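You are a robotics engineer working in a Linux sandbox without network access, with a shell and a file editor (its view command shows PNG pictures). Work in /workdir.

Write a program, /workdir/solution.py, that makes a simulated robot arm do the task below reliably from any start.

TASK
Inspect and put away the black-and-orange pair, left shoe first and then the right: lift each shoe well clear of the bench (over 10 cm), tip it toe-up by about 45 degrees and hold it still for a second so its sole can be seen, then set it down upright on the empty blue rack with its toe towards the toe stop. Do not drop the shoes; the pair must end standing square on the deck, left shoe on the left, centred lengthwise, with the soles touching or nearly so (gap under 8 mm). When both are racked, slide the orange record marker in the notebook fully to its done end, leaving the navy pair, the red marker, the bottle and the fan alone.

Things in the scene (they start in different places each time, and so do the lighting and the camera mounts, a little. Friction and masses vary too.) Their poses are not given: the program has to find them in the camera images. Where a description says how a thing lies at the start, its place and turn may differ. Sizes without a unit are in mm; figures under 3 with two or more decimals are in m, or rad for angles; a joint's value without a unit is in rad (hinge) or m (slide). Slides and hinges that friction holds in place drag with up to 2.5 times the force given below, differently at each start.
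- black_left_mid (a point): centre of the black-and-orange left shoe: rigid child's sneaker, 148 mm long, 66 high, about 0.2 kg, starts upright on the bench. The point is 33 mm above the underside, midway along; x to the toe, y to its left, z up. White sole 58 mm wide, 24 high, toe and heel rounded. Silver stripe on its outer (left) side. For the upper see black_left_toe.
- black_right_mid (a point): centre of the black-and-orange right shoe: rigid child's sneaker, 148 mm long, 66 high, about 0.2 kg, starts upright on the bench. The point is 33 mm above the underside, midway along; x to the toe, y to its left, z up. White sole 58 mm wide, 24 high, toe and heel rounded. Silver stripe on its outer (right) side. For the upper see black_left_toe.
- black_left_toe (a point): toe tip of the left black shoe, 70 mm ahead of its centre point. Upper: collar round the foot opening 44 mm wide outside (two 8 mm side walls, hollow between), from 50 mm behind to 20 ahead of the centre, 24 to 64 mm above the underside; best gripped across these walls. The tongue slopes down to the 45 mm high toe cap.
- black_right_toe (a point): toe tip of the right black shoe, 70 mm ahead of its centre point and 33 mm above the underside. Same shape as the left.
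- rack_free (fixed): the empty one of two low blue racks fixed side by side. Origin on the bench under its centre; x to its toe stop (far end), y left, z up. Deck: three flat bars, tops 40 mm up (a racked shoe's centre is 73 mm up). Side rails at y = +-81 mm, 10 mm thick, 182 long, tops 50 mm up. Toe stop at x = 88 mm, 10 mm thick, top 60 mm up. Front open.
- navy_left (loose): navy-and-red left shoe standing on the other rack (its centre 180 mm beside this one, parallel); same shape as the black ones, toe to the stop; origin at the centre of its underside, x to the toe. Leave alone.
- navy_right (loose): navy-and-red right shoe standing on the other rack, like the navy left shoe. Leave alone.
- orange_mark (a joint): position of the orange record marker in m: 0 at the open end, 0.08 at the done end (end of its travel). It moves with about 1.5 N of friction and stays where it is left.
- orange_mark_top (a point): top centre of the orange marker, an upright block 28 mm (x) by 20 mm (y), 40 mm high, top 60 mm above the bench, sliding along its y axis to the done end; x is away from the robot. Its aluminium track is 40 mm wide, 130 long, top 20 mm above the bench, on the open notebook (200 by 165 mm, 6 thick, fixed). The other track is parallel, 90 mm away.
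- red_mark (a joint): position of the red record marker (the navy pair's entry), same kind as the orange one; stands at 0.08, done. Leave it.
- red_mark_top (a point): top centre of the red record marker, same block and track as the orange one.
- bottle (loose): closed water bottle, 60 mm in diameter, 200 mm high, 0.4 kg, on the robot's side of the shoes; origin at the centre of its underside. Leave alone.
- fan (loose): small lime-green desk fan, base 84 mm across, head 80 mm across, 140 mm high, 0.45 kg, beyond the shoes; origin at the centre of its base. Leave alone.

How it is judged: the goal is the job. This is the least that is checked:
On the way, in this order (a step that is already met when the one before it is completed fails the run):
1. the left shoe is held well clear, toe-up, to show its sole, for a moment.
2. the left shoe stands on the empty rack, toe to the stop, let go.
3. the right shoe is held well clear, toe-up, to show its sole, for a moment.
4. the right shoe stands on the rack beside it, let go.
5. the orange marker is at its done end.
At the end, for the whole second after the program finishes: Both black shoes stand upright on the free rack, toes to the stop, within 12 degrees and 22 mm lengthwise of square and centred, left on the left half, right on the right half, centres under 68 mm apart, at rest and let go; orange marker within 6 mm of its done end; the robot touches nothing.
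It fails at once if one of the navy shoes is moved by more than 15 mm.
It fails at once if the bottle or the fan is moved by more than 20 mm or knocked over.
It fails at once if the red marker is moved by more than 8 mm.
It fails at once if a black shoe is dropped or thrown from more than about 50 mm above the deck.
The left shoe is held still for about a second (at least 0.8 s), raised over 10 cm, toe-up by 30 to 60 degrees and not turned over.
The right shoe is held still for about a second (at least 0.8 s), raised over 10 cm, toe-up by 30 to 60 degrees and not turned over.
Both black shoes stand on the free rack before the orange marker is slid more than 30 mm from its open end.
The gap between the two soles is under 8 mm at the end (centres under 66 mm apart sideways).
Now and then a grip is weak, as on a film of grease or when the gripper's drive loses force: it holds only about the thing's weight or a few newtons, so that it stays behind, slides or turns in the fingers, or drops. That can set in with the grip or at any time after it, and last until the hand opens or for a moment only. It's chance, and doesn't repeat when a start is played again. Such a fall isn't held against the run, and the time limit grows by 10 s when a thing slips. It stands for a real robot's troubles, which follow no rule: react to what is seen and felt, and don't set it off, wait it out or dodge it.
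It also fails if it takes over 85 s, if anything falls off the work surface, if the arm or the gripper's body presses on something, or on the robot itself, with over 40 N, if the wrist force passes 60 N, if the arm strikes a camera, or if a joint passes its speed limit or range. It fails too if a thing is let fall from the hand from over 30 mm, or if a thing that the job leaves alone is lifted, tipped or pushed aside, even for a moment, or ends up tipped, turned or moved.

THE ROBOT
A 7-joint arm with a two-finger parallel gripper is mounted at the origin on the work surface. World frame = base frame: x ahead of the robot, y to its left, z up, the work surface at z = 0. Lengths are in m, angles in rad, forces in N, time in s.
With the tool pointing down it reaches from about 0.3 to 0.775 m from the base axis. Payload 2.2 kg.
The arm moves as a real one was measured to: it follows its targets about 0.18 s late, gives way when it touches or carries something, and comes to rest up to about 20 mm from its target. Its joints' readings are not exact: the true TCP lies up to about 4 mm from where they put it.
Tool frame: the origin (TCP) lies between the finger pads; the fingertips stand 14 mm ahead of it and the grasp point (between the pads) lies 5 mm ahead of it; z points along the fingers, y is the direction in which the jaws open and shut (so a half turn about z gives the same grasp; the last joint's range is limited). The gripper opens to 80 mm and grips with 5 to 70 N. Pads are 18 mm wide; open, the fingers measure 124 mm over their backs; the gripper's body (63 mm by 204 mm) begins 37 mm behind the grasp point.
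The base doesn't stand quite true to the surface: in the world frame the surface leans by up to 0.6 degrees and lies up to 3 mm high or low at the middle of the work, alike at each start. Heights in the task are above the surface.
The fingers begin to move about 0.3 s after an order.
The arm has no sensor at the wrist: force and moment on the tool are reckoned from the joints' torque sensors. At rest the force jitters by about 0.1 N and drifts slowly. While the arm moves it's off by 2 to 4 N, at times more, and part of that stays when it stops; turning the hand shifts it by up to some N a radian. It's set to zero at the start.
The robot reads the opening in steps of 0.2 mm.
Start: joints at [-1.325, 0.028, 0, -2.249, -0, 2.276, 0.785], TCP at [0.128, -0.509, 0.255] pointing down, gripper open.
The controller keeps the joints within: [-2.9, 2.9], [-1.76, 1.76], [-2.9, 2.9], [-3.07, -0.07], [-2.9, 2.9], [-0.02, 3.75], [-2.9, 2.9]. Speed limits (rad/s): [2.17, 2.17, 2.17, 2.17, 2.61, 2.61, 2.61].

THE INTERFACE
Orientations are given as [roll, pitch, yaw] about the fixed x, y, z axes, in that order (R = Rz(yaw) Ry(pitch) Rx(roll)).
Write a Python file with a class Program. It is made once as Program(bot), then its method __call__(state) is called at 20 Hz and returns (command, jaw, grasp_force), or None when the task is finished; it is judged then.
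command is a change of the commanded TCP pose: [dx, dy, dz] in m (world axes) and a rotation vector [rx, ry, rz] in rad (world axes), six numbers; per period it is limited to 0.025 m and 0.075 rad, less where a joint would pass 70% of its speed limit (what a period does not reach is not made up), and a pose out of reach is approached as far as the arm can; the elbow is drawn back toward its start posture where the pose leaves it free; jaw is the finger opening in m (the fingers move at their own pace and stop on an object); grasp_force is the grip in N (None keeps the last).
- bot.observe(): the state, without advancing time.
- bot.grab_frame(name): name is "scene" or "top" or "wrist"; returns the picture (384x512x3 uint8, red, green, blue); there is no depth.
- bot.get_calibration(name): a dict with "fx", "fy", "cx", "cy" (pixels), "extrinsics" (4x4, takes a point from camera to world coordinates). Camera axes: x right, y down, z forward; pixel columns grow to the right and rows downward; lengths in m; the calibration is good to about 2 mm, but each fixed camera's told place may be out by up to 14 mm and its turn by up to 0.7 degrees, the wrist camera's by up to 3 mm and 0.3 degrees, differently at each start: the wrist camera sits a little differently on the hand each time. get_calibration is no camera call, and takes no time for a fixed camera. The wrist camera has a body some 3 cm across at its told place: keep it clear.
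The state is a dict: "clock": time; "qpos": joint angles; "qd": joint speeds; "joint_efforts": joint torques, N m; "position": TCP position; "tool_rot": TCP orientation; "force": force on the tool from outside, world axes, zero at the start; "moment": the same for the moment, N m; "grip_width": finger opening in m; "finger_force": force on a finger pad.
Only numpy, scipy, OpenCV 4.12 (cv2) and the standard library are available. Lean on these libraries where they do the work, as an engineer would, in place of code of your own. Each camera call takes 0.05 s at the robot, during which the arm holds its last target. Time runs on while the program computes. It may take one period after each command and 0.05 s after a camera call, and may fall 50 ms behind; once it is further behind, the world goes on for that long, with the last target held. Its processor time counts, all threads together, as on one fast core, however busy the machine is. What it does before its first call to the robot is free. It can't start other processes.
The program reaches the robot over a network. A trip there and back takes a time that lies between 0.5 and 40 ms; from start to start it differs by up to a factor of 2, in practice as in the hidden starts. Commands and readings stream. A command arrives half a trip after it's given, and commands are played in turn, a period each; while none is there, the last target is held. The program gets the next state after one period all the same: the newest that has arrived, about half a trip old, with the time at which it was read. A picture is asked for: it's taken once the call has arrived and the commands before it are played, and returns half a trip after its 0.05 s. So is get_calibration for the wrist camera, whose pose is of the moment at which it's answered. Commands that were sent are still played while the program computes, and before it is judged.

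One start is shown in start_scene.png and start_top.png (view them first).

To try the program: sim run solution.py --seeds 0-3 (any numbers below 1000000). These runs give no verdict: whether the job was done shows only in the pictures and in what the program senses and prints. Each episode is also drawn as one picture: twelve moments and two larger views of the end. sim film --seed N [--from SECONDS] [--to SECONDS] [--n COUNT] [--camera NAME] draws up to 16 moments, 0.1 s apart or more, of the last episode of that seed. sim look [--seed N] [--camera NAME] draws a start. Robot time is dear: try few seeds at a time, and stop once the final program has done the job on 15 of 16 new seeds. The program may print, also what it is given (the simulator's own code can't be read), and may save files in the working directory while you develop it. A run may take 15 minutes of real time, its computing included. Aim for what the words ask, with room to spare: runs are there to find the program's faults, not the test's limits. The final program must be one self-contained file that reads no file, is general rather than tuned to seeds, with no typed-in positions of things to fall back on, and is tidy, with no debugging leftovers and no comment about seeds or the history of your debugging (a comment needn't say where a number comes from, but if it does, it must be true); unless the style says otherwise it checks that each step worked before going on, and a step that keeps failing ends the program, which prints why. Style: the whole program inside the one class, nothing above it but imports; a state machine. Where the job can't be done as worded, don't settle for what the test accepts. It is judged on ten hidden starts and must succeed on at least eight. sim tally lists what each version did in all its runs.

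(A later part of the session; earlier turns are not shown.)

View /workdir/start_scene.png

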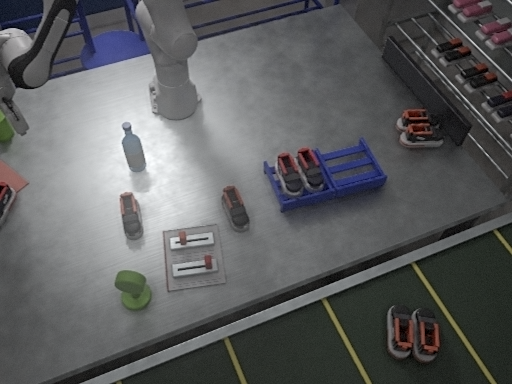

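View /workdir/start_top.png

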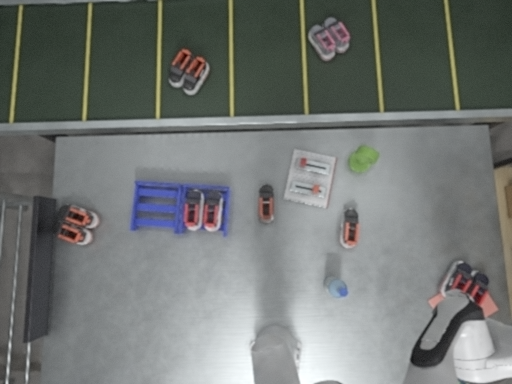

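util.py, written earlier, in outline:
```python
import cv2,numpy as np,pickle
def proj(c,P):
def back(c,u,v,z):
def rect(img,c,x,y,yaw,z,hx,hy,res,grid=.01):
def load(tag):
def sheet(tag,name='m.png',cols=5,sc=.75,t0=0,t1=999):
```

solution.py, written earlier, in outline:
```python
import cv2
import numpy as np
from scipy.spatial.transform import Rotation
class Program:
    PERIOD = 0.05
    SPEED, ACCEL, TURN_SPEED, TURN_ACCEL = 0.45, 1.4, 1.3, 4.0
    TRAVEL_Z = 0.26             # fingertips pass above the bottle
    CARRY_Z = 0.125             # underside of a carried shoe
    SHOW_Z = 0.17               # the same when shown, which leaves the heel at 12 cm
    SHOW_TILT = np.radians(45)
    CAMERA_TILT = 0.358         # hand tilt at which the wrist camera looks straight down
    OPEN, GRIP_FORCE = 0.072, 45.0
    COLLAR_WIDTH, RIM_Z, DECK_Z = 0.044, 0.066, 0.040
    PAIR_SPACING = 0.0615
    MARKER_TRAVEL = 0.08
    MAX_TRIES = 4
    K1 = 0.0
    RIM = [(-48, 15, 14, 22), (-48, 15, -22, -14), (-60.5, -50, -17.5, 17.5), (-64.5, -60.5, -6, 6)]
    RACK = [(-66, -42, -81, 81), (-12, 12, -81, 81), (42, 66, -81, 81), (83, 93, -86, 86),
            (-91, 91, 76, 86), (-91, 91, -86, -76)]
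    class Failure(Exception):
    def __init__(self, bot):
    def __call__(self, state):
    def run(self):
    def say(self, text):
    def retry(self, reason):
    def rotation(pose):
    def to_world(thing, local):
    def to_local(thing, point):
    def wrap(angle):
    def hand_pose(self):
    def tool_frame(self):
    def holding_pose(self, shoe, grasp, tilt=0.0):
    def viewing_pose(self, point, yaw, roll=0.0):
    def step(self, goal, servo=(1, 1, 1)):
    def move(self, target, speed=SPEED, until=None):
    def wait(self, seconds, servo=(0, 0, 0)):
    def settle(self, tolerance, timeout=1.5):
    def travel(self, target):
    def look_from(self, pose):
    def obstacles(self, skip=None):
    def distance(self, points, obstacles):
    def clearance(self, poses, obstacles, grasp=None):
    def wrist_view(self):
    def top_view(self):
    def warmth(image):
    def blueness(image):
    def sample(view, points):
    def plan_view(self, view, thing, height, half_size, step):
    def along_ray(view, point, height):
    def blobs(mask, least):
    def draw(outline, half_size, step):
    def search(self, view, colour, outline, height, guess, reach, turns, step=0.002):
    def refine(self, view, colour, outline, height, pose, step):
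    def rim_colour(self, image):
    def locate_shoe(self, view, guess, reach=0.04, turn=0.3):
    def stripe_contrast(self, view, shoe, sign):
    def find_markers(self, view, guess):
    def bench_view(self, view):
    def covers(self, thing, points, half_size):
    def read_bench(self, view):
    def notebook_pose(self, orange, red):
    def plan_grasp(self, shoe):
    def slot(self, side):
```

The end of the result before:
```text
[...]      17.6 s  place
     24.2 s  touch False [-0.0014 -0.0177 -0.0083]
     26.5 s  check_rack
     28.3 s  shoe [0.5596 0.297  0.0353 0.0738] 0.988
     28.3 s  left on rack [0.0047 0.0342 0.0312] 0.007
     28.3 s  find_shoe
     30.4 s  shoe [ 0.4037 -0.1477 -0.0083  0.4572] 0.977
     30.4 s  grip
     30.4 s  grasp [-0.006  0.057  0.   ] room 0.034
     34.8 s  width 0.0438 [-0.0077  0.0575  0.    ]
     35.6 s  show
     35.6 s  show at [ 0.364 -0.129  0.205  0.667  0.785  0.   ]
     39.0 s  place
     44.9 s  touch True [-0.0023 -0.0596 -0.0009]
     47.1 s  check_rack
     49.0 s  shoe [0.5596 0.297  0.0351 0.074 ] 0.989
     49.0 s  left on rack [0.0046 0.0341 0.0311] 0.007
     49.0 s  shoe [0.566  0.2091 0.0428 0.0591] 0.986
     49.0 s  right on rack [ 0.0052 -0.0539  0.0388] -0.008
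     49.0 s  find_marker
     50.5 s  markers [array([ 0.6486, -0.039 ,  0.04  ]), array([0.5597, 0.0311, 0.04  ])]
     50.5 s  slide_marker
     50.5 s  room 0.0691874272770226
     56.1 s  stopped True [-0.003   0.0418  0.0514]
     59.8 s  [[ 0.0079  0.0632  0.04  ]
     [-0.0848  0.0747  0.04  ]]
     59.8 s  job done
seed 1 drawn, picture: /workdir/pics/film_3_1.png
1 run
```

```bash
cd /workdir; python3 -c "
from util import *
sheet('16138_431');trace('16138_431',10,14.2,2);print();trace('16138_431',19,26.6,2);print();trace('16138_431',41,47.2,2);print();trace('16138_431',53,58,2)"
```

View /workdir/m.png

View /workdir/pics/film_3_1.png

```text
10.04 [ 0.4944 -0.3772  0.1585] [ 4.2 -6.7 44. ] [2.1 5.2 1.8] w72.0 f0.0
10.14 [ 0.4944 -0.3772  0.1341] [ 3.5 -8.3 55.8] [3.4 4.8 3. ] w72.0 f0.0
10.24 [ 0.4944 -0.3772  0.1101] [ 2.7 -8.3 61.5] [3.3 4.8 1.3] w72.0 f0.0
10.34 [ 0.4944 -0.3772  0.0883] [ 1.5 -6.7 60.1] [3.3 5.1 1.8] w72.0 f0.0
10.44 [ 0.4944 -0.3772  0.0704] [ 0.  -4.3 52.4] [3.6 6.  2.3] w72.0 f0.0
10.54 [ 0.4944 -0.3772  0.0577] [-1.3 -1.8 40.1] [2.8 7.1 0.1] w72.0 f0.0
10.64 [ 0.4944 -0.3772  0.0511] [-2.3  0.1 24.9] [3.4 6.  0. ] w72.0 f0.0
10.74 [ 0.4944 -0.3772  0.0502] [-3.5  1.7  9.3] [4.2 5.1 0.1] w72.0 f0.0
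10.84 [ 0.4944 -0.3772  0.0502] [-4.4  2.7 -0.2] [4.5 5.9 0.3] w72.0 f0.0
10.94 [ 0.4944 -0.3772  0.0502] [-4.4  2.9 -2.4] [4.4 6.2 0.9] w72.0 f0.0
11.04 [ 0.4944 -0.3772  0.0502] [-2.9  1.7 -1.2] [ 4.2  6.8 -0.2] w72.0 f0.0
11.14 [ 0.4944 -0.3772  0.0502] [-0.9  0.2  0.4] [ 3.8  6.6 -1.2] w72.0 f0.0
11.24 [ 0.4944 -0.3772  0.0502] [ 0.8 -0.8  1.7] [ 3.2  5.9 -1. ] w72.0 f0.0
11.34 [ 0.4944 -0.3772  0.0502] [ 1.8 -1.1  2.3] [ 3.2  5.8 -0.9] w72.0 f0.0
11.44 [ 0.4944 -0.3772  0.0502] [ 2.1 -0.8  2.2] [ 3.2  5.3 -0.9] w72.0 f0.0
11.54 [ 0.4944 -0.3772  0.0502] [ 2.3 -0.5  2.1] [ 3.5  5.2 -0.7] w72.0 f0.0
11.64 [ 0.4944 -0.3772  0.0502] [ 2.5 -0.2  2. ] [ 3.6  5.  -0.6] w72.0 f0.0
11.74 [ 0.4944 -0.3772  0.0502] [2.6 0.  1.9] [ 3.6  4.8 -0.7] w72.0 f0.0
11.84 [ 0.4944 -0.3772  0.0502] [ 2.5 -0.1  1.8] [ 3.5  4.4 -0.7] w72.0 f0.0
11.94 [ 0.4944 -0.3772  0.0502] [ 2.2 -0.3  1.7] [ 3.8  4.5 -0.7] w72.0 f0.0
12.04 [ 0.4944 -0.3772  0.0502] [ 2.  -0.6  1.7] [ 4.1  4.5 -0.6] w72.0 f0.0
12.14 [ 0.4944 -0.3772  0.0502] [ 1.7 -0.8  1.6] [ 4.2  4.6 -0.5] w72.0 f0.0
12.24 [ 0.4944 -0.3772  0.0502] [ 1.5 -1.   1.6] [ 4.3  4.8 -0.4] w72.0 f0.0
12.34 [ 0.4944 -0.3772  0.0502] [ 1.4 -1.1  1.5] [ 4.3  4.7 -0.2] w72.0 f0.0
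12.44 [ 0.4944 -0.3772  0.0502] [ 1.3 -1.1  1.4] [4.2 4.6 0. ] w72.0 f0.0
12.54 [ 0.4944 -0.3772  0.0502] [ 1.3 -1.1  1.3] [4.2 4.7 0.1] w72.0 f0.0
12.64 [ 0.4944 -0.3772  0.0502] [ 1.3 -1.1  1.2] [4.1 4.9 0.4] w66.5 f0.0
12.74 [ 0.4944 -0.3772  0.0502] [ 1.2 -1.1  1.2] [4.1 4.8 0.5] w57.2 f0.0
12.84 [ 0.4944 -0.3772  0.0502] [ 1.2 -1.1  1.1] [4.1 4.9 0.5] w47.2 f0.0
12.94 [ 0.4944 -0.3772  0.0502] [ 1.  -1.2  1. ] [3.8 5.3 2.6] w43.8 f45.0
13.04 [ 0.4944 -0.3772  0.0502] [ 1.  -1.1  1. ] [3.5 5.4 4.1] w43.8 f45.0
13.14 [ 0.4944 -0.3772  0.0502] [ 1.  -1.1  1. ] [3.7 5.2 4. ] w43.8 f45.0
13.24 [ 0.4944 -0.3772  0.0518] [ 1.  -1.1 -0.6] [3.9 5.  3.9] w43.8 f45.0
13.40 [ 0.4944 -0.3772  0.0639] [  1.   -1.1 -12.7] [4.4 4.7 3.3] w43.8 f45.0
13.50 [ 0.4944 -0.3772  0.0856] [  1.1  -1.2 -34.3] [ 4.2  4.8 -0.5] w43.8 f44.9
13.60 [ 0.4944 -0.3772  0.1127] [  1.   -1.  -59.9] [ 4.1  4.7 -3.7] w43.8 f44.9
13.70 [ 0.4944 -0.3772  0.1398] [  1.4  -0.9 -77.6] [ 3.3  5.6 -6.1] w43.8 f44.9
13.80 [ 0.4944 -0.3772  0.1616] [  2.9  -1.4 -77.9] [ 4.6  5.6 -7. ] w43.8 f44.9
13.90 [ 0.4944 -0.3772  0.1737] [  4.6  -2.  -59.3] [ 1.9  7.  -5.5] w43.8 f44.9
14.00 [ 0.4944 -0.3765  0.1759] [  5.1  -2.8 -29.3] [ 3.3  5.9 -2.4] w43.8 f44.9
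14.16 [ 0.4945 -0.3715  0.181 ] [ 3.5 -7.5 -0.1] [ 2.9  6.3 -0.4] w43.8 f44.9

19.03 [0.5288 0.1504 0.1956] [ -30.3 -179.8    9. ] [ 0.5  4.5 -0.9] w43.8 f44.9
19.13 [0.5342 0.1858 0.1947] [ -36.6 -186.9    7.4] [-0.2  4.7 -0.6] w43.8 f44.9
19.23 [0.539  0.2171 0.1939] [ -41.4 -187.3    7.1] [ 0.9  5.  -0.5] w43.8 f44.9
19.33 [0.543  0.2437 0.1933] [ -42.4 -180.8    8. ] [ 2.1  6.3 -1.7] w43.8 f44.9
19.43 [0.5462 0.2649 0.1927] [ -40.5 -168.3    9. ] [ 1.2  6.2 -1.8] w43.8 f44.9
19.53 [0.5486 0.2804 0.1923] [ -37.1 -151.9    9.1] [ 1.1  6.1 -2.5] w43.8 f44.9
19.63 [0.55   0.2898 0.1921] [ -32.9 -134.8    7.7] [ 0.9  8.1 -1.3] w43.8 f44.9
19.73 [0.5505 0.293  0.192 ] [ -27.7 -118.4    4.7] [-0.3  7.  -1.6] w43.8 f44.9
19.83 [0.5505 0.293  0.192 ] [ -22.4 -105.6    0.6] [ 0.8  6.  -1.9] w43.8 f44.9
19.93 [0.5505 0.293  0.192 ] [-17.6 -98.8  -3.4] [ 1.3  6.1 -2. ] w43.8 f44.9
20.10 [0.5505 0.293  0.1903] [-11.4 -96.1  -5.8] [ 0.4  6.2 -2.8] w43.8 f44.9
20.20 [0.5505 0.293  0.1852] [ -8.9 -95.5  -0.9] [ 0.3  6.6 -2.3] w43.8 f44.9
20.30 [0.5505 0.293  0.1773] [ -7.  -94.9   7.5] [ 0.1  6.1 -3.4] w43.8 f44.9
20.40 [0.5505 0.293  0.1673] [ -5.2 -93.5  17.1] [ 0.6  6.6 -3.1] w43.8 f44.9
20.50 [0.5505 0.293  0.1559] [ -3.6 -91.5  25.2] [ 1.4  6.  -1.9] w43.8 f44.9
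20.60 [0.5505 0.293  0.1443] [ -2.5 -89.5  30. ] [ 2.3  5.6 -0.2] w43.8 f44.9
20.70 [0.5505 0.293  0.1335] [ -2.4 -88.   30.7] [2.1 5.4 1.1] w43.8 f44.9
20.80 [0.5505 0.293  0.1244] [ -2.1 -86.6  27.8] [1.9 5.1 0.7] w43.8 f44.9
20.90 [0.5505 0.293  0.1179] [ -1.3 -84.6  21.8] [ 2.1  5.8 -2. ] w43.8 f44.9
21.00 [0.5505 0.293  0.1145] [ -0.3 -82.6  13.3] [ 2.9  7.1 -1.4] w43.8 f44.9
21.10 [0.5505 0.293  0.114 ] [  0.5 -80.5   4.2] [ 2.8  5.6 -1.6] w43.8 f44.9
21.20 [0.5505 0.293  0.114 ] [  1.2 -78.5  -1.6] [ 4.   5.7 -2.7] w43.8 f44.9
21.30 [0.5505 0.293  0.114 ] [  1.9 -76.6  -3.4] [ 3.1  6.3 -2.3] w43.8 f44.9
21.40 [0.5505 0.293  0.114 ] [  2.8 -74.3  -2.8] [ 2.6  5.7 -2.1] w43.8 f44.9
21.50 [0.5505 0.293  0.114 ] [  3.5 -71.6  -2. ] [ 2.1  6.2 -1.9] w43.8 f44.9
21.60 [0.5505 0.293  0.114 ] [  3.7 -69.   -1.6] [ 3.3  5.9 -1.8] w43.8 f44.9
21.70 [0.5505 0.293  0.114 ] [  3.3 -66.6  -1.7] [ 2.4  5.7 -1.7] w43.8 f44.9
21.80 [0.5505 0.293  0.114 ] [  2.6 -64.4  -1.9] [ 3.5  6.2 -1.7] w43.8 f44.9
21.90 [0.5505 0.293  0.114 ] [  1.8 -62.4  -1.9] [ 2.9  6.2 -1.4] w43.8 f44.9
22.00 [0.5505 0.293  0.114 ] [  1.1 -60.3  -1.5] [ 2.6  5.9 -2.4] w43.8 f44.9
22.10 [0.5505 0.293  0.114 ] [  0.4 -58.3  -0.9] [ 2.9  6.2 -2.2] w43.8 f44.9
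22.20 [0.5505 0.293  0.114 ] [ -0.1 -56.3  -0.2] [ 2.7  5.8 -2.5] w43.8 f44.9
22.30 [0.5505 0.293  0.114 ] [ -0.4 -54.3   0.3] [ 2.8  5.8 -1.9] w43.8 f44.9
22.40 [0.5505 0.293  0.114 ] [ -0.5 -52.3   0.6] [ 2.6  6.1 -1.8] w43.8 f44.9
22.50 [0.5505 0.293  0.114 ] [ -0.6 -50.4   1. ] [ 2.4  6.  -1.6] w43.8 f44.9
22.60 [0.5505 0.293  0.113 ] [ -0.6 -48.5   2.3] [ 2.   6.6 -1.4] w43.8 f44.9
22.70 [0.5505 0.293  0.1111] [ -0.7 -46.7   4.6] [ 2.2  6.7 -1.6] w43.8 f44.9
22.80 [0.5505 0.293  0.1092] [ -0.9 -44.9   6.8] [ 2.6  6.7 -1.3] w43.8 f44.9
22.90 [0.5505 0.293  0.1072] [ -1.4 -43.3   8.7] [ 3.1  6.9 -0.9] w43.8 f44.9
23.00 [0.5505 0.293  0.1053] [ -2.  -41.8  10.4] [ 2.4  7.1 -0.6] w43.8 f44.9
23.10 [0.5505 0.293  0.1034] [ -2.3 -40.1  11.6] [2.3 7.9 0. ] w43.8 f44.9
23.20 [0.5505 0.293  0.1014] [ -2.2 -38.2  12. ] [2.6 8.1 0.1] w43.8 f44.9
23.30 [0.5505 0.293  0.0995] [ -1.8 -36.3  12. ] [2.6 7.7 0.5] w43.8 f44.9
23.40 [0.5505 0.293  0.0975] [ -1.1 -34.3  11.7] [ 2.4  7.3 -0.2] w43.8 f44.9
23.50 [0.5505 0.293  0.0956] [ -0.5 -32.3  11.5] [2.4 8.  0.2] w43.8 f44.9
23.60 [0.5505 0.293  0.0937] [  0.  -30.3  11.3] [ 2.6  8.2 -0.3] w43.8 f44.9
23.70 [0.5505 0.293  0.0917] [  0.3 -28.3  11.3] [ 3.4  7.9 -0.4] w43.8 f44.9
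23.80 [0.5505 0.293  0.0898] [  0.4 -26.4  11.3] [ 3.2  7.4 -0.8] w43.8 f44.9
23.90 [0.5505 0.293  0.0878] [  0.2 -24.4  11.5] [ 3.5  7.2 -1. ] w43.8 f44.9
24.00 [0.5505 0.293  0.0859] [ -0.  -22.5  11.6] [ 3.4  7.7 -1.2] w43.8 f44.9
24.10 [0.5505 0.293  0.084 ] [ -0.4 -20.6  11.8] [ 2.6  6.6 -1.7] w43.8 f44.9
24.20 [0.5505 0.293  0.082 ] [ -0.6 -18.7  12. ] [2.1 6.9 0.6] w43.8 f44.9
24.37 [0.5505 0.293  0.082 ] [  0.6 -15.7  11.5] [1.4 7.1 0.6] w43.8 f44.9
24.47 [0.5505 0.293  0.082 ] [  1.  -14.4  11.4] [1.1 6.9 0.4] w43.8 f44.9
24.57 [0.5505 0.293  0.082 ] [  1.2 -14.1  11.3] [1.2 7.2 0.4] w43.8 f44.9
24.67 [0.5505 0.293  0.082 ] [  1.2 -13.9  11.3] [1.7 7.5 0.2] w45.4 f0.0
24.77 [0.5505 0.293  0.082 ] [  1.2 -13.6  11.2] [1.7 7.6 0.4] w48.6 f0.0
24.87 [0.5505 0.293  0.082 ] [  1.2 -13.5  11.2] [1.6 7.4 0.4] w49.0 f0.0
24.97 [0.5505 0.293  0.082 ] [  1.3 -13.4  11.2] [1.7 7.5 0.3] w49.0 f0.0
25.12 [0.5505 0.293  0.0829] [  1.3 -13.4  10.2] [1.8 7.5 0.4] w49.0 f0.0
25.23 [0.5505 0.293  0.0855] [  1.3 -13.3   7.6] [1.8 7.5 0.5] w49.0 f0.0
25.32 [0.5505 0.293  0.0897] [  1.  -12.5   3.1] [2.2 7.5 0.5] w49.0 f0.0
25.43 [0.5505 0.293  0.0952] [  0.7 -10.8  -2.5] [ 2.   7.  -0.1] w49.0 f0.2
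25.52 [0.5505 0.293  0.1018] [ 0.6 -8.9 -8.7] [ 2.3  6.9 -0.8] w49.0 f0.2
25.62 [0.5505 0.293  0.1092] [  1.   -6.5 -14.8] [ 2.2  6.7 -1.3] w49.0 f0.2
25.73 [0.5505 0.293  0.117 ] [  2.2  -3.6 -20.6] [ 2.8  7.3 -1.3] w49.0 f0.2
25.82 [0.5505 0.293  0.1248] [  3.9  -0.6 -25.5] [ 2.3  8.1 -1.4] w49.0 f0.2
25.93 [0.5505 0.293  0.1322] [  4.8   1.6 -27.9] [ 2.4  8.6 -2.4] w49.0 f0.2
26.02 [0.5505 0.293  0.1388] [  5.    2.8 -26.7] [ 3.6  6.9 -2.5] w49.0 f0.2
26.12 [0.5505 0.293  0.1444] [  4.7   3.3 -22.2] [ 1.9  6.9 -2.6] w49.0 f0.0
26.23 [0.5505 0.293  0.1486] [  4.1   3.5 -15.7] [ 2.5  8.9 -2.5] w49.0 f0.0
26.32 [0.5505 0.293  0.1511] [ 3.6  3.3 -8.5] [ 3.5  8.1 -1.9] w49.0 f0.0
26.43 [0.5505 0.293  0.152 ] [ 3.2  2.9 -2.1] [ 2.8  7.3 -1.7] w49.0 f0.0
26.52 [0.5505 0.293  0.1582] [ 3.   2.3 -3.9] [ 2.8  7.2 -2.3] w49.0 f0.0

41.01 [0.5516 0.2314 0.1721] [ -56.7 -130.    14. ] [ 1.   8.5 -0. ] w43.8 f44.8
41.11 [0.5516 0.2314 0.1613] [ -55.2 -129.    22.1] [1.1 8.1 0.7] w43.8 f44.8
41.21 [0.5516 0.2314 0.1497] [ -53.9 -127.4   28. ] [1.6 7.9 1.5] w43.8 f44.8
41.31 [0.5516 0.2314 0.1383] [ -53.1 -125.5   30.5] [1.6 9.4 1.4] w43.8 f44.8
41.41 [0.5516 0.2314 0.1283] [ -52.4 -123.7   29.5] [-0.5  8.6  1.5] w43.8 f44.8
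41.51 [0.5516 0.2314 0.1204] [ -50.9 -121.7   25.4] [-0.3  9.   1.1] w43.8 f44.8
41.61 [0.5516 0.2314 0.1153] [ -48.9 -119.7   18.5] [0.3 8.7 0.1] w43.8 f44.8
41.71 [0.5516 0.2314 0.1136] [ -46.8 -117.6    9.7] [-0.6  8.1 -0.1] w43.8 f44.8
41.81 [0.5516 0.2314 0.1136] [ -44.3 -115.5    1.8] [0.3 6.6 0.8] w43.8 f44.8
41.91 [0.5516 0.2314 0.1136] [ -41.  -113.2   -2.2] [-0.2  7.4 -0.3] w43.8 f44.8
42.01 [0.5516 0.2314 0.1136] [ -37.4 -110.9   -3. ] [ 0.6  8.3 -0.6] w43.8 f44.8
42.11 [0.5516 0.2314 0.1136] [ -34.6 -109.    -2. ] [ 0.5  7.6 -1.1] w43.8 f44.8
42.21 [0.5516 0.2314 0.1136] [ -32.3 -107.2    0. ] [-0.1  7.5 -1.2] w43.8 f44.8
42.31 [0.5516 0.2314 0.1136] [ -30.2 -105.5    2. ] [ 0.3  7.6 -1.3] w43.8 f44.8
42.41 [0.5516 0.2314 0.1136] [ -28.2 -103.8    3.2] [ 0.2  7.7 -1.3] w43.8 f44.8
42.51 [0.5516 0.2314 0.1136] [ -26.3 -102.1    3.3] [ 0.2  8.1 -1.6] w43.8 f44.8
42.61 [0.5516 0.2314 0.1136] [ -24.4 -100.5    2.5] [-0.1  8.1 -1.5] w43.8 f44.8
42.71 [0.5516 0.2314 0.1136] [-22.4 -98.7   1.3] [-0.2  7.8 -1.9] w43.8 f44.8
42.81 [0.5516 0.2314 0.1136] [-20.3 -97.   -0. ] [-0.3  6.3 -2.5] w43.8 f44.8
42.91 [0.5516 0.2314 0.1136] [-18.2 -95.2  -1. ] [-0.9  6.7 -2.7] w43.8 f44.8
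43.01 [0.5516 0.2314 0.1136] [-16.  -93.4  -1.5] [-0.8  7.  -2.2] w43.8 f44.8
43.11 [0.5516 0.2314 0.1136] [-13.9 -91.6  -1.6] [-1.   6.9 -2.5] w43.8 f44.8
43.21 [0.5516 0.2314 0.1136] [-11.7 -89.7  -1.2] [-0.4  7.6 -2.5] w43.8 f44.8
43.31 [0.5516 0.2314 0.1116] [ -9.7 -87.7   1.3] [-0.7  7.4 -2.8] w43.8 f44.8
43.41 [0.5516 0.2314 0.1097] [ -7.6 -85.8   3.6] [ 0.2  7.5 -2.8] w43.8 f44.8
43.51 [0.5516 0.2314 0.1078] [ -5.6 -83.8   5.2] [ 1.4  7.2 -2.3] w43.8 f44.8
43.61 [0.5516 0.2314 0.1058] [ -3.8 -81.9   5.6] [ 1.5  7.3 -3.1] w43.8 f44.8
43.71 [0.5516 0.2314 0.1039] [ -1.9 -80.1   5.3] [ 2.1  6.4 -3. ] w43.8 f44.8
43.81 [0.5516 0.2314 0.102 ] [ -0.2 -78.2   4.8] [ 3.1  6.4 -2.4] w43.8 f44.8
43.91 [0.5516 0.2314 0.1   ] [  1.1 -76.3   4.4] [ 2.8  6.  -1.6] w43.8 f44.8
44.01 [0.5516 0.2314 0.0981] [  1.9 -74.4   4. ] [ 2.4  5.8 -1. ] w43.8 f44.8
44.11 [0.5516 0.2314 0.0961] [  2.8 -72.3   5. ] [2.2 5.2 1.3] w43.8 f44.8
44.21 [0.5516 0.2314 0.0942] [  3.3 -70.4   7. ] [2.2 5.6 0.5] w43.8 f44.8
44.31 [0.5516 0.2314 0.0923] [  3.2 -68.6   8.6] [2.7 5.3 0.8] w43.8 f44.8
44.41 [0.5516 0.2314 0.0903] [  2.9 -66.9  10.5] [2.2 5.3 1.6] w43.8 f44.8
44.51 [0.5516 0.2314 0.0884] [  2.6 -65.2  12.4] [2.8 5.  2.6] w43.8 f44.8
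44.61 [0.5516 0.2314 0.0864] [  2.3 -63.6  14.4] [3.2 4.4 2.6] w43.8 f44.8
44.71 [0.5516 0.2314 0.0845] [  2.  -62.   16.3] [3.2 4.  3.3] w43.8 f44.9
44.81 [0.5516 0.2314 0.0826] [  1.8 -60.4  18.2] [3.2 3.8 4.3] w43.8 f44.9
44.97 [0.5516 0.2314 0.0826] [  1.5 -58.   18.1] [3.  2.7 6.4] w43.8 f44.9
45.07 [0.5516 0.2314 0.0826] [  1.5 -56.8  18.2] [2.9 3.  6.2] w43.8 f44.9
45.17 [0.5516 0.2314 0.0826] [  1.4 -56.4  18.2] [2.7 2.6 6.4] w43.8 f44.9
45.27 [0.5516 0.2314 0.0826] [  1.2 -56.2  17.8] [2.8 4.7 0.2] w45.4 f0.0
45.37 [0.5516 0.2314 0.0826] [ -1.6 -55.   12.1] [ 4.8  7.2 -0. ] w48.6 f0.0
45.47 [0.5516 0.2314 0.0826] [ -4.3 -54.    6. ] [4.5 6.8 0.1] w49.0 f0.4
45.57 [0.5516 0.2314 0.0826] [ -5.  -53.8   3.1] [4.  7.  0.2] w49.0 f0.5
45.73 [0.5516 0.2314 0.0834] [ -4.6 -53.5   2.3] [ 3.3  6.3 -0.5] w49.0 f0.2
45.83 [0.5516 0.2314 0.086 ] [ -4.5 -53.5  -0.2] [ 3.3  6.1 -0.7] w49.0 f0.2
45.93 [0.5516 0.2314 0.0901] [ -4.2 -52.9  -4. ] [ 2.6  6.5 -0.7] w49.0 f0.2
46.03 [0.5516 0.2314 0.0956] [ -3.2 -51.4  -8.4] [ 1.5  5.8 -1.8] w49.0 f0.2
46.13 [0.5516 0.2314 0.1021] [ -1.5 -49.  -13.2] [ 1.2  6.6 -2.3] w49.0 f0.1
46.23 [0.5516 0.2314 0.1094] [  0.8 -46.  -18.2] [ 0.7  5.5 -2.1] w49.0 f0.1
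46.33 [0.5516 0.2314 0.1171] [  3.5 -42.9 -23. ] [ 0.8  6.  -0.6] w49.0 f0.1
46.43 [0.5516 0.2314 0.1248] [  5.7 -39.9 -26.6] [ 1.3  6.2 -1. ] w49.0 f0.1
46.53 [0.5516 0.2314 0.132 ] [  6.4 -37.5 -27.4] [ 2.3  6.2 -2.1] w49.0 f0.1
46.63 [0.5516 0.2314 0.1386] [  6.  -35.1 -24.9] [ 1.6  5.7 -2.2] w49.0 f0.1
46.73 [0.5516 0.2314 0.1441] [  5.  -32.9 -19.8] [ 2.7  7.1 -1.2] w49.0 f0.0
46.83 [0.5516 0.2314 0.1482] [  3.7 -30.7 -13.5] [ 3.2  6.9 -1.1] w49.0 f0.0
46.93 [0.5516 0.2314 0.1507] [  2.3 -28.7  -7.2] [ 3.3  7.7 -0.6] w49.0 f0.0
47.03 [0.5516 0.2314 0.1516] [  1.  -26.8  -1.7] [ 2.8  6.9 -0.2] w49.0 f0.0
47.13 [0.5516 0.2314 0.1578] [ -0.1 -25.   -4.6] [ 2.7  7.1 -0.2] w49.0 f0.0

53.02 [ 0.6505 -0.0709  0.086 ] [ 1.6 -0.6 64.3] [-4.6 10.1  2.4] w0.5 f0.0
53.12 [ 0.6505 -0.0709  0.0678] [ 1.7 -0.8 53.9] [-4.7 10.1  2. ] w0.5 f0.0
53.22 [ 0.6505 -0.0709  0.0561] [ 0.8 -0.8 37. ] [-4.6 11.6  0.5] w0.5 f0.0
53.32 [ 0.6505 -0.0709  0.052 ] [-1.1 -0.6 16.5] [-5.4  9.8  1.2] w0.5 f0.0
53.42 [ 0.6505 -0.0709  0.052 ] [-3.  -0.2 -0.3] [-6.3  9.9  0.2] w0.5 f0.0
53.52 [ 0.6505 -0.0709  0.052 ] [-3.8  0.1 -7.4] [-6.3 10.5  0.5] w0.5 f0.0
53.62 [ 0.6505 -0.0709  0.052 ] [-2.8  0.3 -6.9] [-6.6 10.1  0.4] w0.5 f0.0
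53.72 [ 0.6505 -0.0709  0.052 ] [-0.4  0.1 -4.5] [-7.5 10.1 -0.1] w0.5 f0.0
53.82 [ 0.6503 -0.0684  0.052 ] [ 1.7 -2.6 -2. ] [-7.2  9.7 -0. ] w0.5 f0.0
53.92 [ 0.65   -0.0635  0.052 ] [ 3.2 -7.7 -0. ] [-7.2  8.8 -0.2] w0.5 f0.0
54.02 [ 0.6497 -0.0585  0.052 ] [  4.1 -11.8   1.2] [-7.4  8.6 -0.7] w0.5 f0.0
54.12 [ 0.6494 -0.0535  0.052 ] [  4.9 -13.6   1.6] [-6.7  8.  -0. ] w0.5 f0.0
54.22 [ 0.6492 -0.0486  0.052 ] [  5.6 -14.4   1.6] [-6.8  9.2 -0.1] w0.5 f0.0
54.32 [ 0.6489 -0.0436  0.052 ] [  6.2 -15.4   1.6] [-7.   7.1  0.2] w0.5 f0.8
54.42 [ 0.6486 -0.0386  0.052 ] [  6.6 -17.9   1.5] [-6.9  6.3  1.1] w0.5 f0.9
54.52 [ 0.6483 -0.0337  0.052 ] [  6.9 -19.7   1.5] [-6.2  6.5  0.4] w0.5 f1.0
54.62 [ 0.648  -0.0287  0.052 ] [  7.3 -20.2   1.5] [-3.6  5.8  0.1] w0.5 f1.1
54.72 [ 0.6477 -0.0237  0.052 ] [  7.4 -19.7   1.4] [-1.8  5.9 -0.1] w0.5 f1.2
54.82 [ 0.6474 -0.0188  0.052 ] [  6.5 -18.8   1.1] [-1.8  6.2 -0.6] w0.5 f1.2
54.92 [ 0.6471 -0.0138  0.052 ] [  4.9 -18.1   0.5] [-2.1  7.4 -0.5] w0.5 f1.2
55.02 [ 0.6468 -0.0088  0.052 ] [  3.  -17.8   0. ] [-1.6  8.5 -0.6] w0.5 f1.0
55.12 [ 0.6465 -0.0038  0.052 ] [  0.5 -17.8  -0.7] [-2.3  8.   0.3] w0.5 f1.0
55.22 [0.6462 0.0011 0.052 ] [ -1.2 -17.8  -1. ] [-3.   9.  -0.3] w0.5 f0.9
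55.32 [0.6459 0.0061 0.052 ] [ -2.2 -17.9  -1. ] [-2.7  8.3 -1.3] w0.5 f0.9
55.42 [0.6456 0.0111 0.052 ] [ -2.6 -18.   -0.9] [-2.7  8.1 -1. ] w0.5 f0.9
55.52 [0.6453 0.016  0.052 ] [ -2.4 -18.   -0.8] [-2.8  8.2 -1.4] w0.5 f0.9
55.62 [0.645 0.021 0.052] [ -1.9 -19.1  -0.7] [-3.7  2.1 -1.6] w0.5 f5.0
55.72 [0.6447 0.026  0.052 ] [ -1.7 -24.2  -0.7] [-3.4  4.1 -0.7] w0.5 f3.5
55.82 [0.6444 0.0309 0.052 ] [ -1.4 -28.9  -0.7] [-4.   2.4 -0.7] w0.5 f4.3
55.92 [0.6441 0.0359 0.052 ] [ -1.1 -33.7  -0.7] [-4.5  0.7 -0.8] w0.5 f5.3
56.02 [0.6438 0.0409 0.052 ] [ -0.8 -38.4  -0.6] [-4.4 -1.5 -0.7] w0.5 f6.3
56.12 [0.6442 0.0352 0.052 ] [ -1.1 -32.5  -0.6] [-4.6 -3.1 -0.8] w0.5 f7.3
56.22 [0.6449 0.0226 0.052 ] [ -1.8 -19.9  -0.6] [-5.  -3.3 -0.7] w0.5 f7.5
56.32 [0.6455 0.0124 0.052 ] [ -2.4 -10.   -0.6] [-5.2  0.2 -0.7] w0.5 f5.8
56.42 [0.6456 0.0109 0.0536] [-2.5 -9.  -2.2] [-5.2  4.7 -1.2] w0.5 f3.5
56.52 [0.6456 0.0109 0.0659] [ -2.5  -9.1 -14.5] [-5.2  5.8 -1.4] w0.5 f3.0
56.62 [0.6456 0.0109 0.0892] [ -2.4  -9.  -37.5] [-4.9  4.9 -5.4] w0.5 f3.3
56.72 [0.6456 0.0109 0.1204] [ -2.   -8.8 -67.2] [-6.   4.6 -9.5] w0.5 f3.6
56.82 [0.6456 0.0109 0.156 ] [ -0.9  -8.4 -93.8] [ -6.1   3.4 -12.2] w0.5 f4.1
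56.92 [0.6456 0.0109 0.1916] [   2.4   -4.8 -104.9] [-5.6  9.6 -2.4] w0.5 f0.0
57.02 [0.6456 0.0109 0.2228] [  6.4   6.  -93.4] [-5.1 11.6 -2.7] w0.5 f0.0
57.12 [0.6456 0.0109 0.2461] [  6.5  13.3 -67.6] [-4.  11.4 -1.8] w0.5 f0.0
57.22 [0.6456 0.0109 0.2584] [  3.1  14.7 -35.7] [-5.4 10.9  0.9] w0.5 f0.0
57.32 [0.6455 0.0109 0.26  ] [-1.6 13.9 -4.8] [-3.8 10.9  0.6] w0.5 f0.0
57.42 [0.6444 0.0105 0.26  ] [-4.6 13.1 12.4] [-4.1 11.7  2. ] w0.5 f0.0
57.52 [0.6422 0.0096 0.26  ] [-4.1 12.1 15.6] [-4.9 12.6  0.8] w0.5 f0.0
57.62 [0.6391 0.0084 0.26  ] [-1.5 10.8 12.2] [-4.2 12.7  2.5] w0.5 f0.0
57.72 [0.635  0.0069 0.26  ] [2.3 9.1 7.5] [-3.5 12.1  2.2] w0.5 f0.0
57.82 [0.63  0.005 0.26 ] [6.9 7.5 4. ] [-3.  12.6  2.4] w0.5 f0.0
57.92 [0.6244 0.0028 0.26  ] [12.1  6.1  2.1] [-4.1 13.8  1.7] w0.5 f0.0
```

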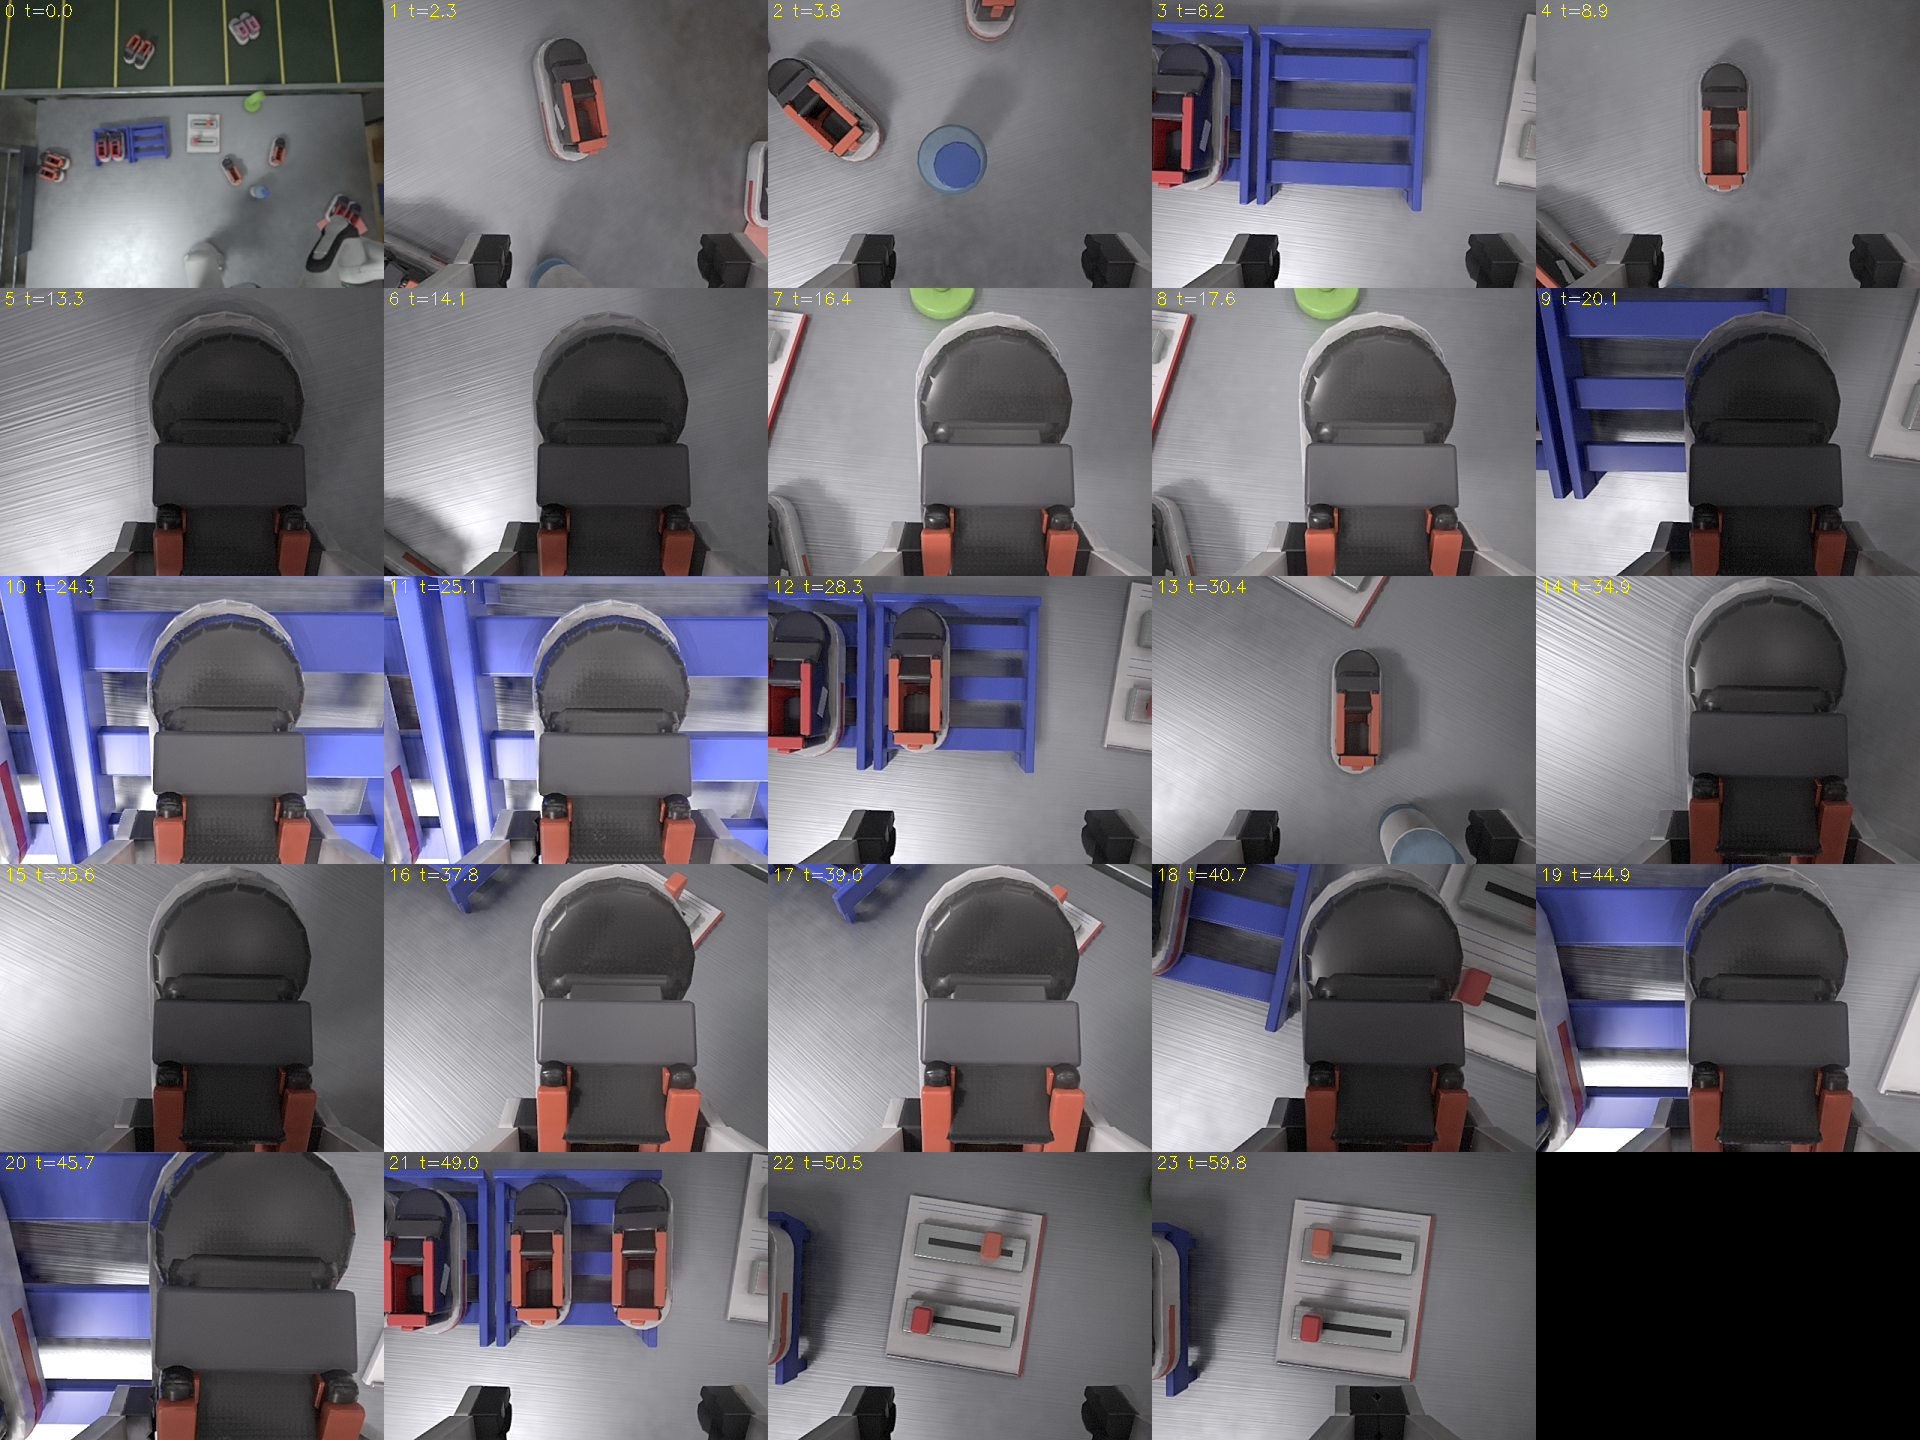

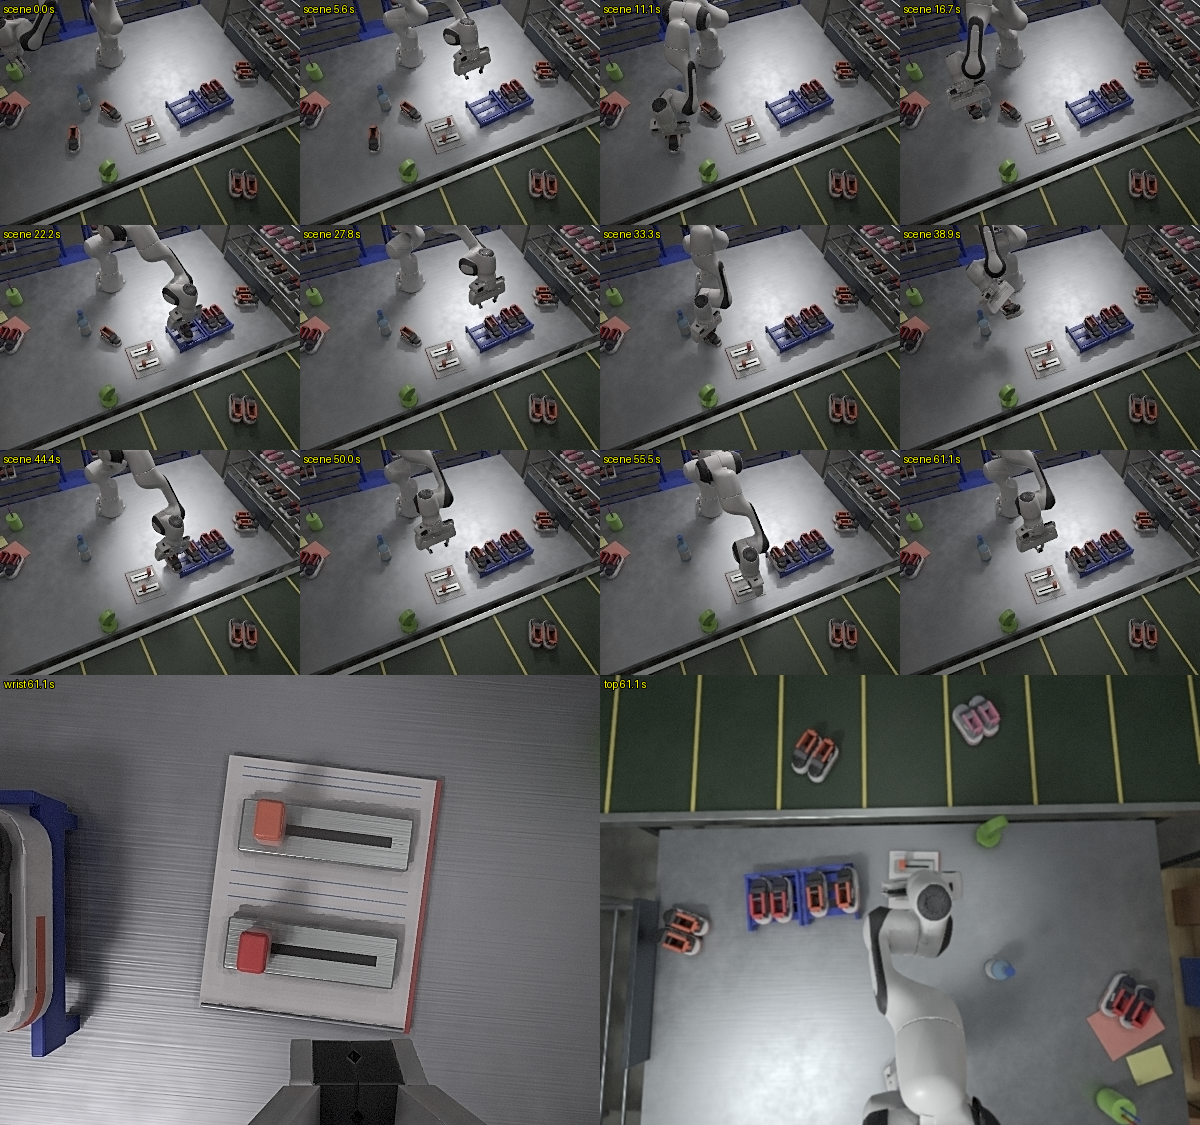

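```bash
cd /workdir; cat > t4.py <<'E'
from util import *
from solution import Program
L=load('16138_431')
for r in [r for r in L if r[0]=='st' and (15<r[1]['clock']<19.8 or 39<r[1]['clock']<40.5)][::4]: print(round(r[1]['clock'],2),r[1]['qpos'].round(2),r[1]['qd'].round(2))
W=[r for r in L if r[0]=='wrist'];P=Program.__new__(Program);P.state={'clock':0}
def ov(w,pose,out,h,hs,step,col):
    v=(w[2].astype('f4'),w[3]);im=P.plan_view(v,pose,h,hs,step)[0][:,:,::-1].copy()
    t=P.draw(out,hs,step)>.5;im[cv2.morphologyEx(np.uint8(t),cv2.MORPH_GRADIENT,np.ones((2,2)))>0]=(0,255,0);return im
a=ov(W[2],np.array([.5573,.2626,.004,.067]),P.RACK,.044,(.11,.11),.0003,0)
b=ov(W[3],np.array([.5001,-.379,-.0068,-.3156]),P.RIM,.066,(.077,.055),.00015,0)
cv2.imwrite('m.png',np.hstack([a[:730],b[:730]]))
E
python3 t4.py
```

View /workdir/m.png

```text
15.01 [-0.59  0.23  0.01 -2.04  0.    2.28  0.15] [-0.05 -0.17 -0.   -0.2   0.03  0.15 -0.24]
15.21 [-0.62  0.2   0.02 -2.12  0.11  2.41  0.03] [-0.26 -0.14  0.12 -0.59  1.14  1.06 -1.07]
15.41 [-0.69  0.17  0.06 -2.24  0.43  2.62 -0.27] [-0.31 -0.14  0.27 -0.53  1.81  0.78 -1.69]
15.61 [-0.74  0.15  0.12 -2.32  0.79  2.72 -0.6 ] [-0.22 -0.12  0.25 -0.24  1.83  0.25 -1.68]
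15.81 [-0.78  0.13  0.15 -2.35  1.13  2.74 -0.92] [-0.12 -0.08  0.09 -0.1   1.23  0.01 -1.2 ]
16.01 [-0.79  0.12  0.16 -2.36  1.23  2.74 -1.02] [ 0.   -0.01  0.   -0.01  0.06 -0.01 -0.05]
16.21 [-0.79  0.12  0.16 -2.36  1.23  2.74 -1.02] [-0. -0.  0.  0.  0.  0.  0.]
16.47 [-0.79  0.12  0.16 -2.36  1.23  2.74 -1.02] [-0. -0.  0.  0.  0.  0. -0.]
16.67 [-0.79  0.12  0.16 -2.36  1.23  2.74 -1.02] [-0.  0.  0. -0.  0.  0. -0.]
16.87 [-0.79  0.12  0.16 -2.36  1.24  2.74 -1.02] [ 0.  0. -0. -0.  0.  0.  0.]
17.07 [-0.78  0.12  0.16 -2.36  1.24  2.74 -1.02] [ 0.02 -0.   -0.02  0.    0.   -0.   -0.  ]
17.27 [-0.78  0.12  0.15 -2.36  1.24  2.74 -1.02] [ 0.03 -0.   -0.03  0.    0.    0.    0.  ]
17.47 [-0.77  0.12  0.15 -2.36  1.24  2.74 -1.02] [ 0.02 -0.   -0.02  0.    0.   -0.   -0.  ]
17.73 [-0.77  0.12  0.14 -2.36  1.24  2.74 -1.02] [ 0.01  0.   -0.01  0.    0.08  0.   -0.05]
17.93 [-0.75  0.12  0.14 -2.36  1.26  2.74 -1.03] [ 0.15 -0.03 -0.   -0.08  0.09  0.05 -0.  ]
18.13 [-0.7   0.1   0.16 -2.4   1.27  2.78 -1.02] [ 0.34 -0.12  0.18 -0.24 -0.    0.37  0.35]
18.33 [-0.62  0.07  0.21 -2.46  1.24  2.87 -0.87] [ 0.53 -0.21  0.34 -0.36 -0.57  0.53  1.28]
18.53 [-0.52  0.02  0.29 -2.53  1.04  2.96 -0.53] [ 0.32 -0.22  0.42 -0.37 -1.3   0.31  1.91]
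18.73 [-0.5  -0.01  0.37 -2.6   0.76  2.99 -0.15] [ 0.   -0.14  0.36 -0.23 -1.48  0.    1.82]
18.93 [-0.51 -0.03  0.46 -2.62  0.46  2.99  0.21] [-0.15  0.    0.51 -0.04 -1.54 -0.03  1.85]
19.13 [-0.54 -0.03  0.56 -2.62  0.15  2.94  0.58] [-0.06  0.01  0.49  0.16 -1.47 -0.54  1.84]
19.33 [-0.51  0.    0.63 -2.54 -0.1   2.79  0.93] [ 0.48  0.33  0.14  0.6  -0.89 -0.84  1.39]
19.53 [-0.4   0.09  0.64 -2.4  -0.2   2.63  1.12] [ 0.58  0.53 -0.04  0.7  -0.25 -0.68  0.65]
19.73 [-0.29  0.2   0.61 -2.27 -0.23  2.52  1.21] [ 0.47  0.46 -0.21  0.54 -0.05 -0.41  0.23]
39.15 [ 0.13 -0.43 -0.64 -2.88  1.08  2.62 -1.33] [-0.03  0.03  0.06 -0.    0.11  0.   -0.04]
39.35 [ 0.13 -0.41 -0.6  -2.88  1.14  2.64 -1.33] [ 0.09  0.14  0.46  0.    0.58  0.35 -0.  ]
39.55 [ 0.19 -0.36 -0.46 -2.87  1.26  2.78 -1.24] [0.5  0.4  0.91 0.19 0.25 0.9  1.25]
39.75 [ 0.27 -0.26 -0.28 -2.81  1.21  2.92 -0.9 ] [ 0.16  0.54  0.79  0.27 -0.82  0.45  1.91]
39.95 [ 0.27 -0.17 -0.15 -2.77  0.98  2.97 -0.52] [-0.22  0.32  0.53  0.15 -1.35  0.09  1.86]
40.15 [ 0.2  -0.12 -0.05 -2.74  0.69  2.97 -0.16] [-0.39  0.21  0.49  0.17 -1.48 -0.    1.82]
40.35 [ 0.13 -0.08  0.04 -2.69  0.4   2.94  0.21] [-0.22  0.25  0.35  0.37 -1.41 -0.36  1.81]
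[ WARN:0@0.901] global loadsave.cpp:1063 imwrite_ Unsupported depth image for selected encoder is fallbacked to CV_8U.
```

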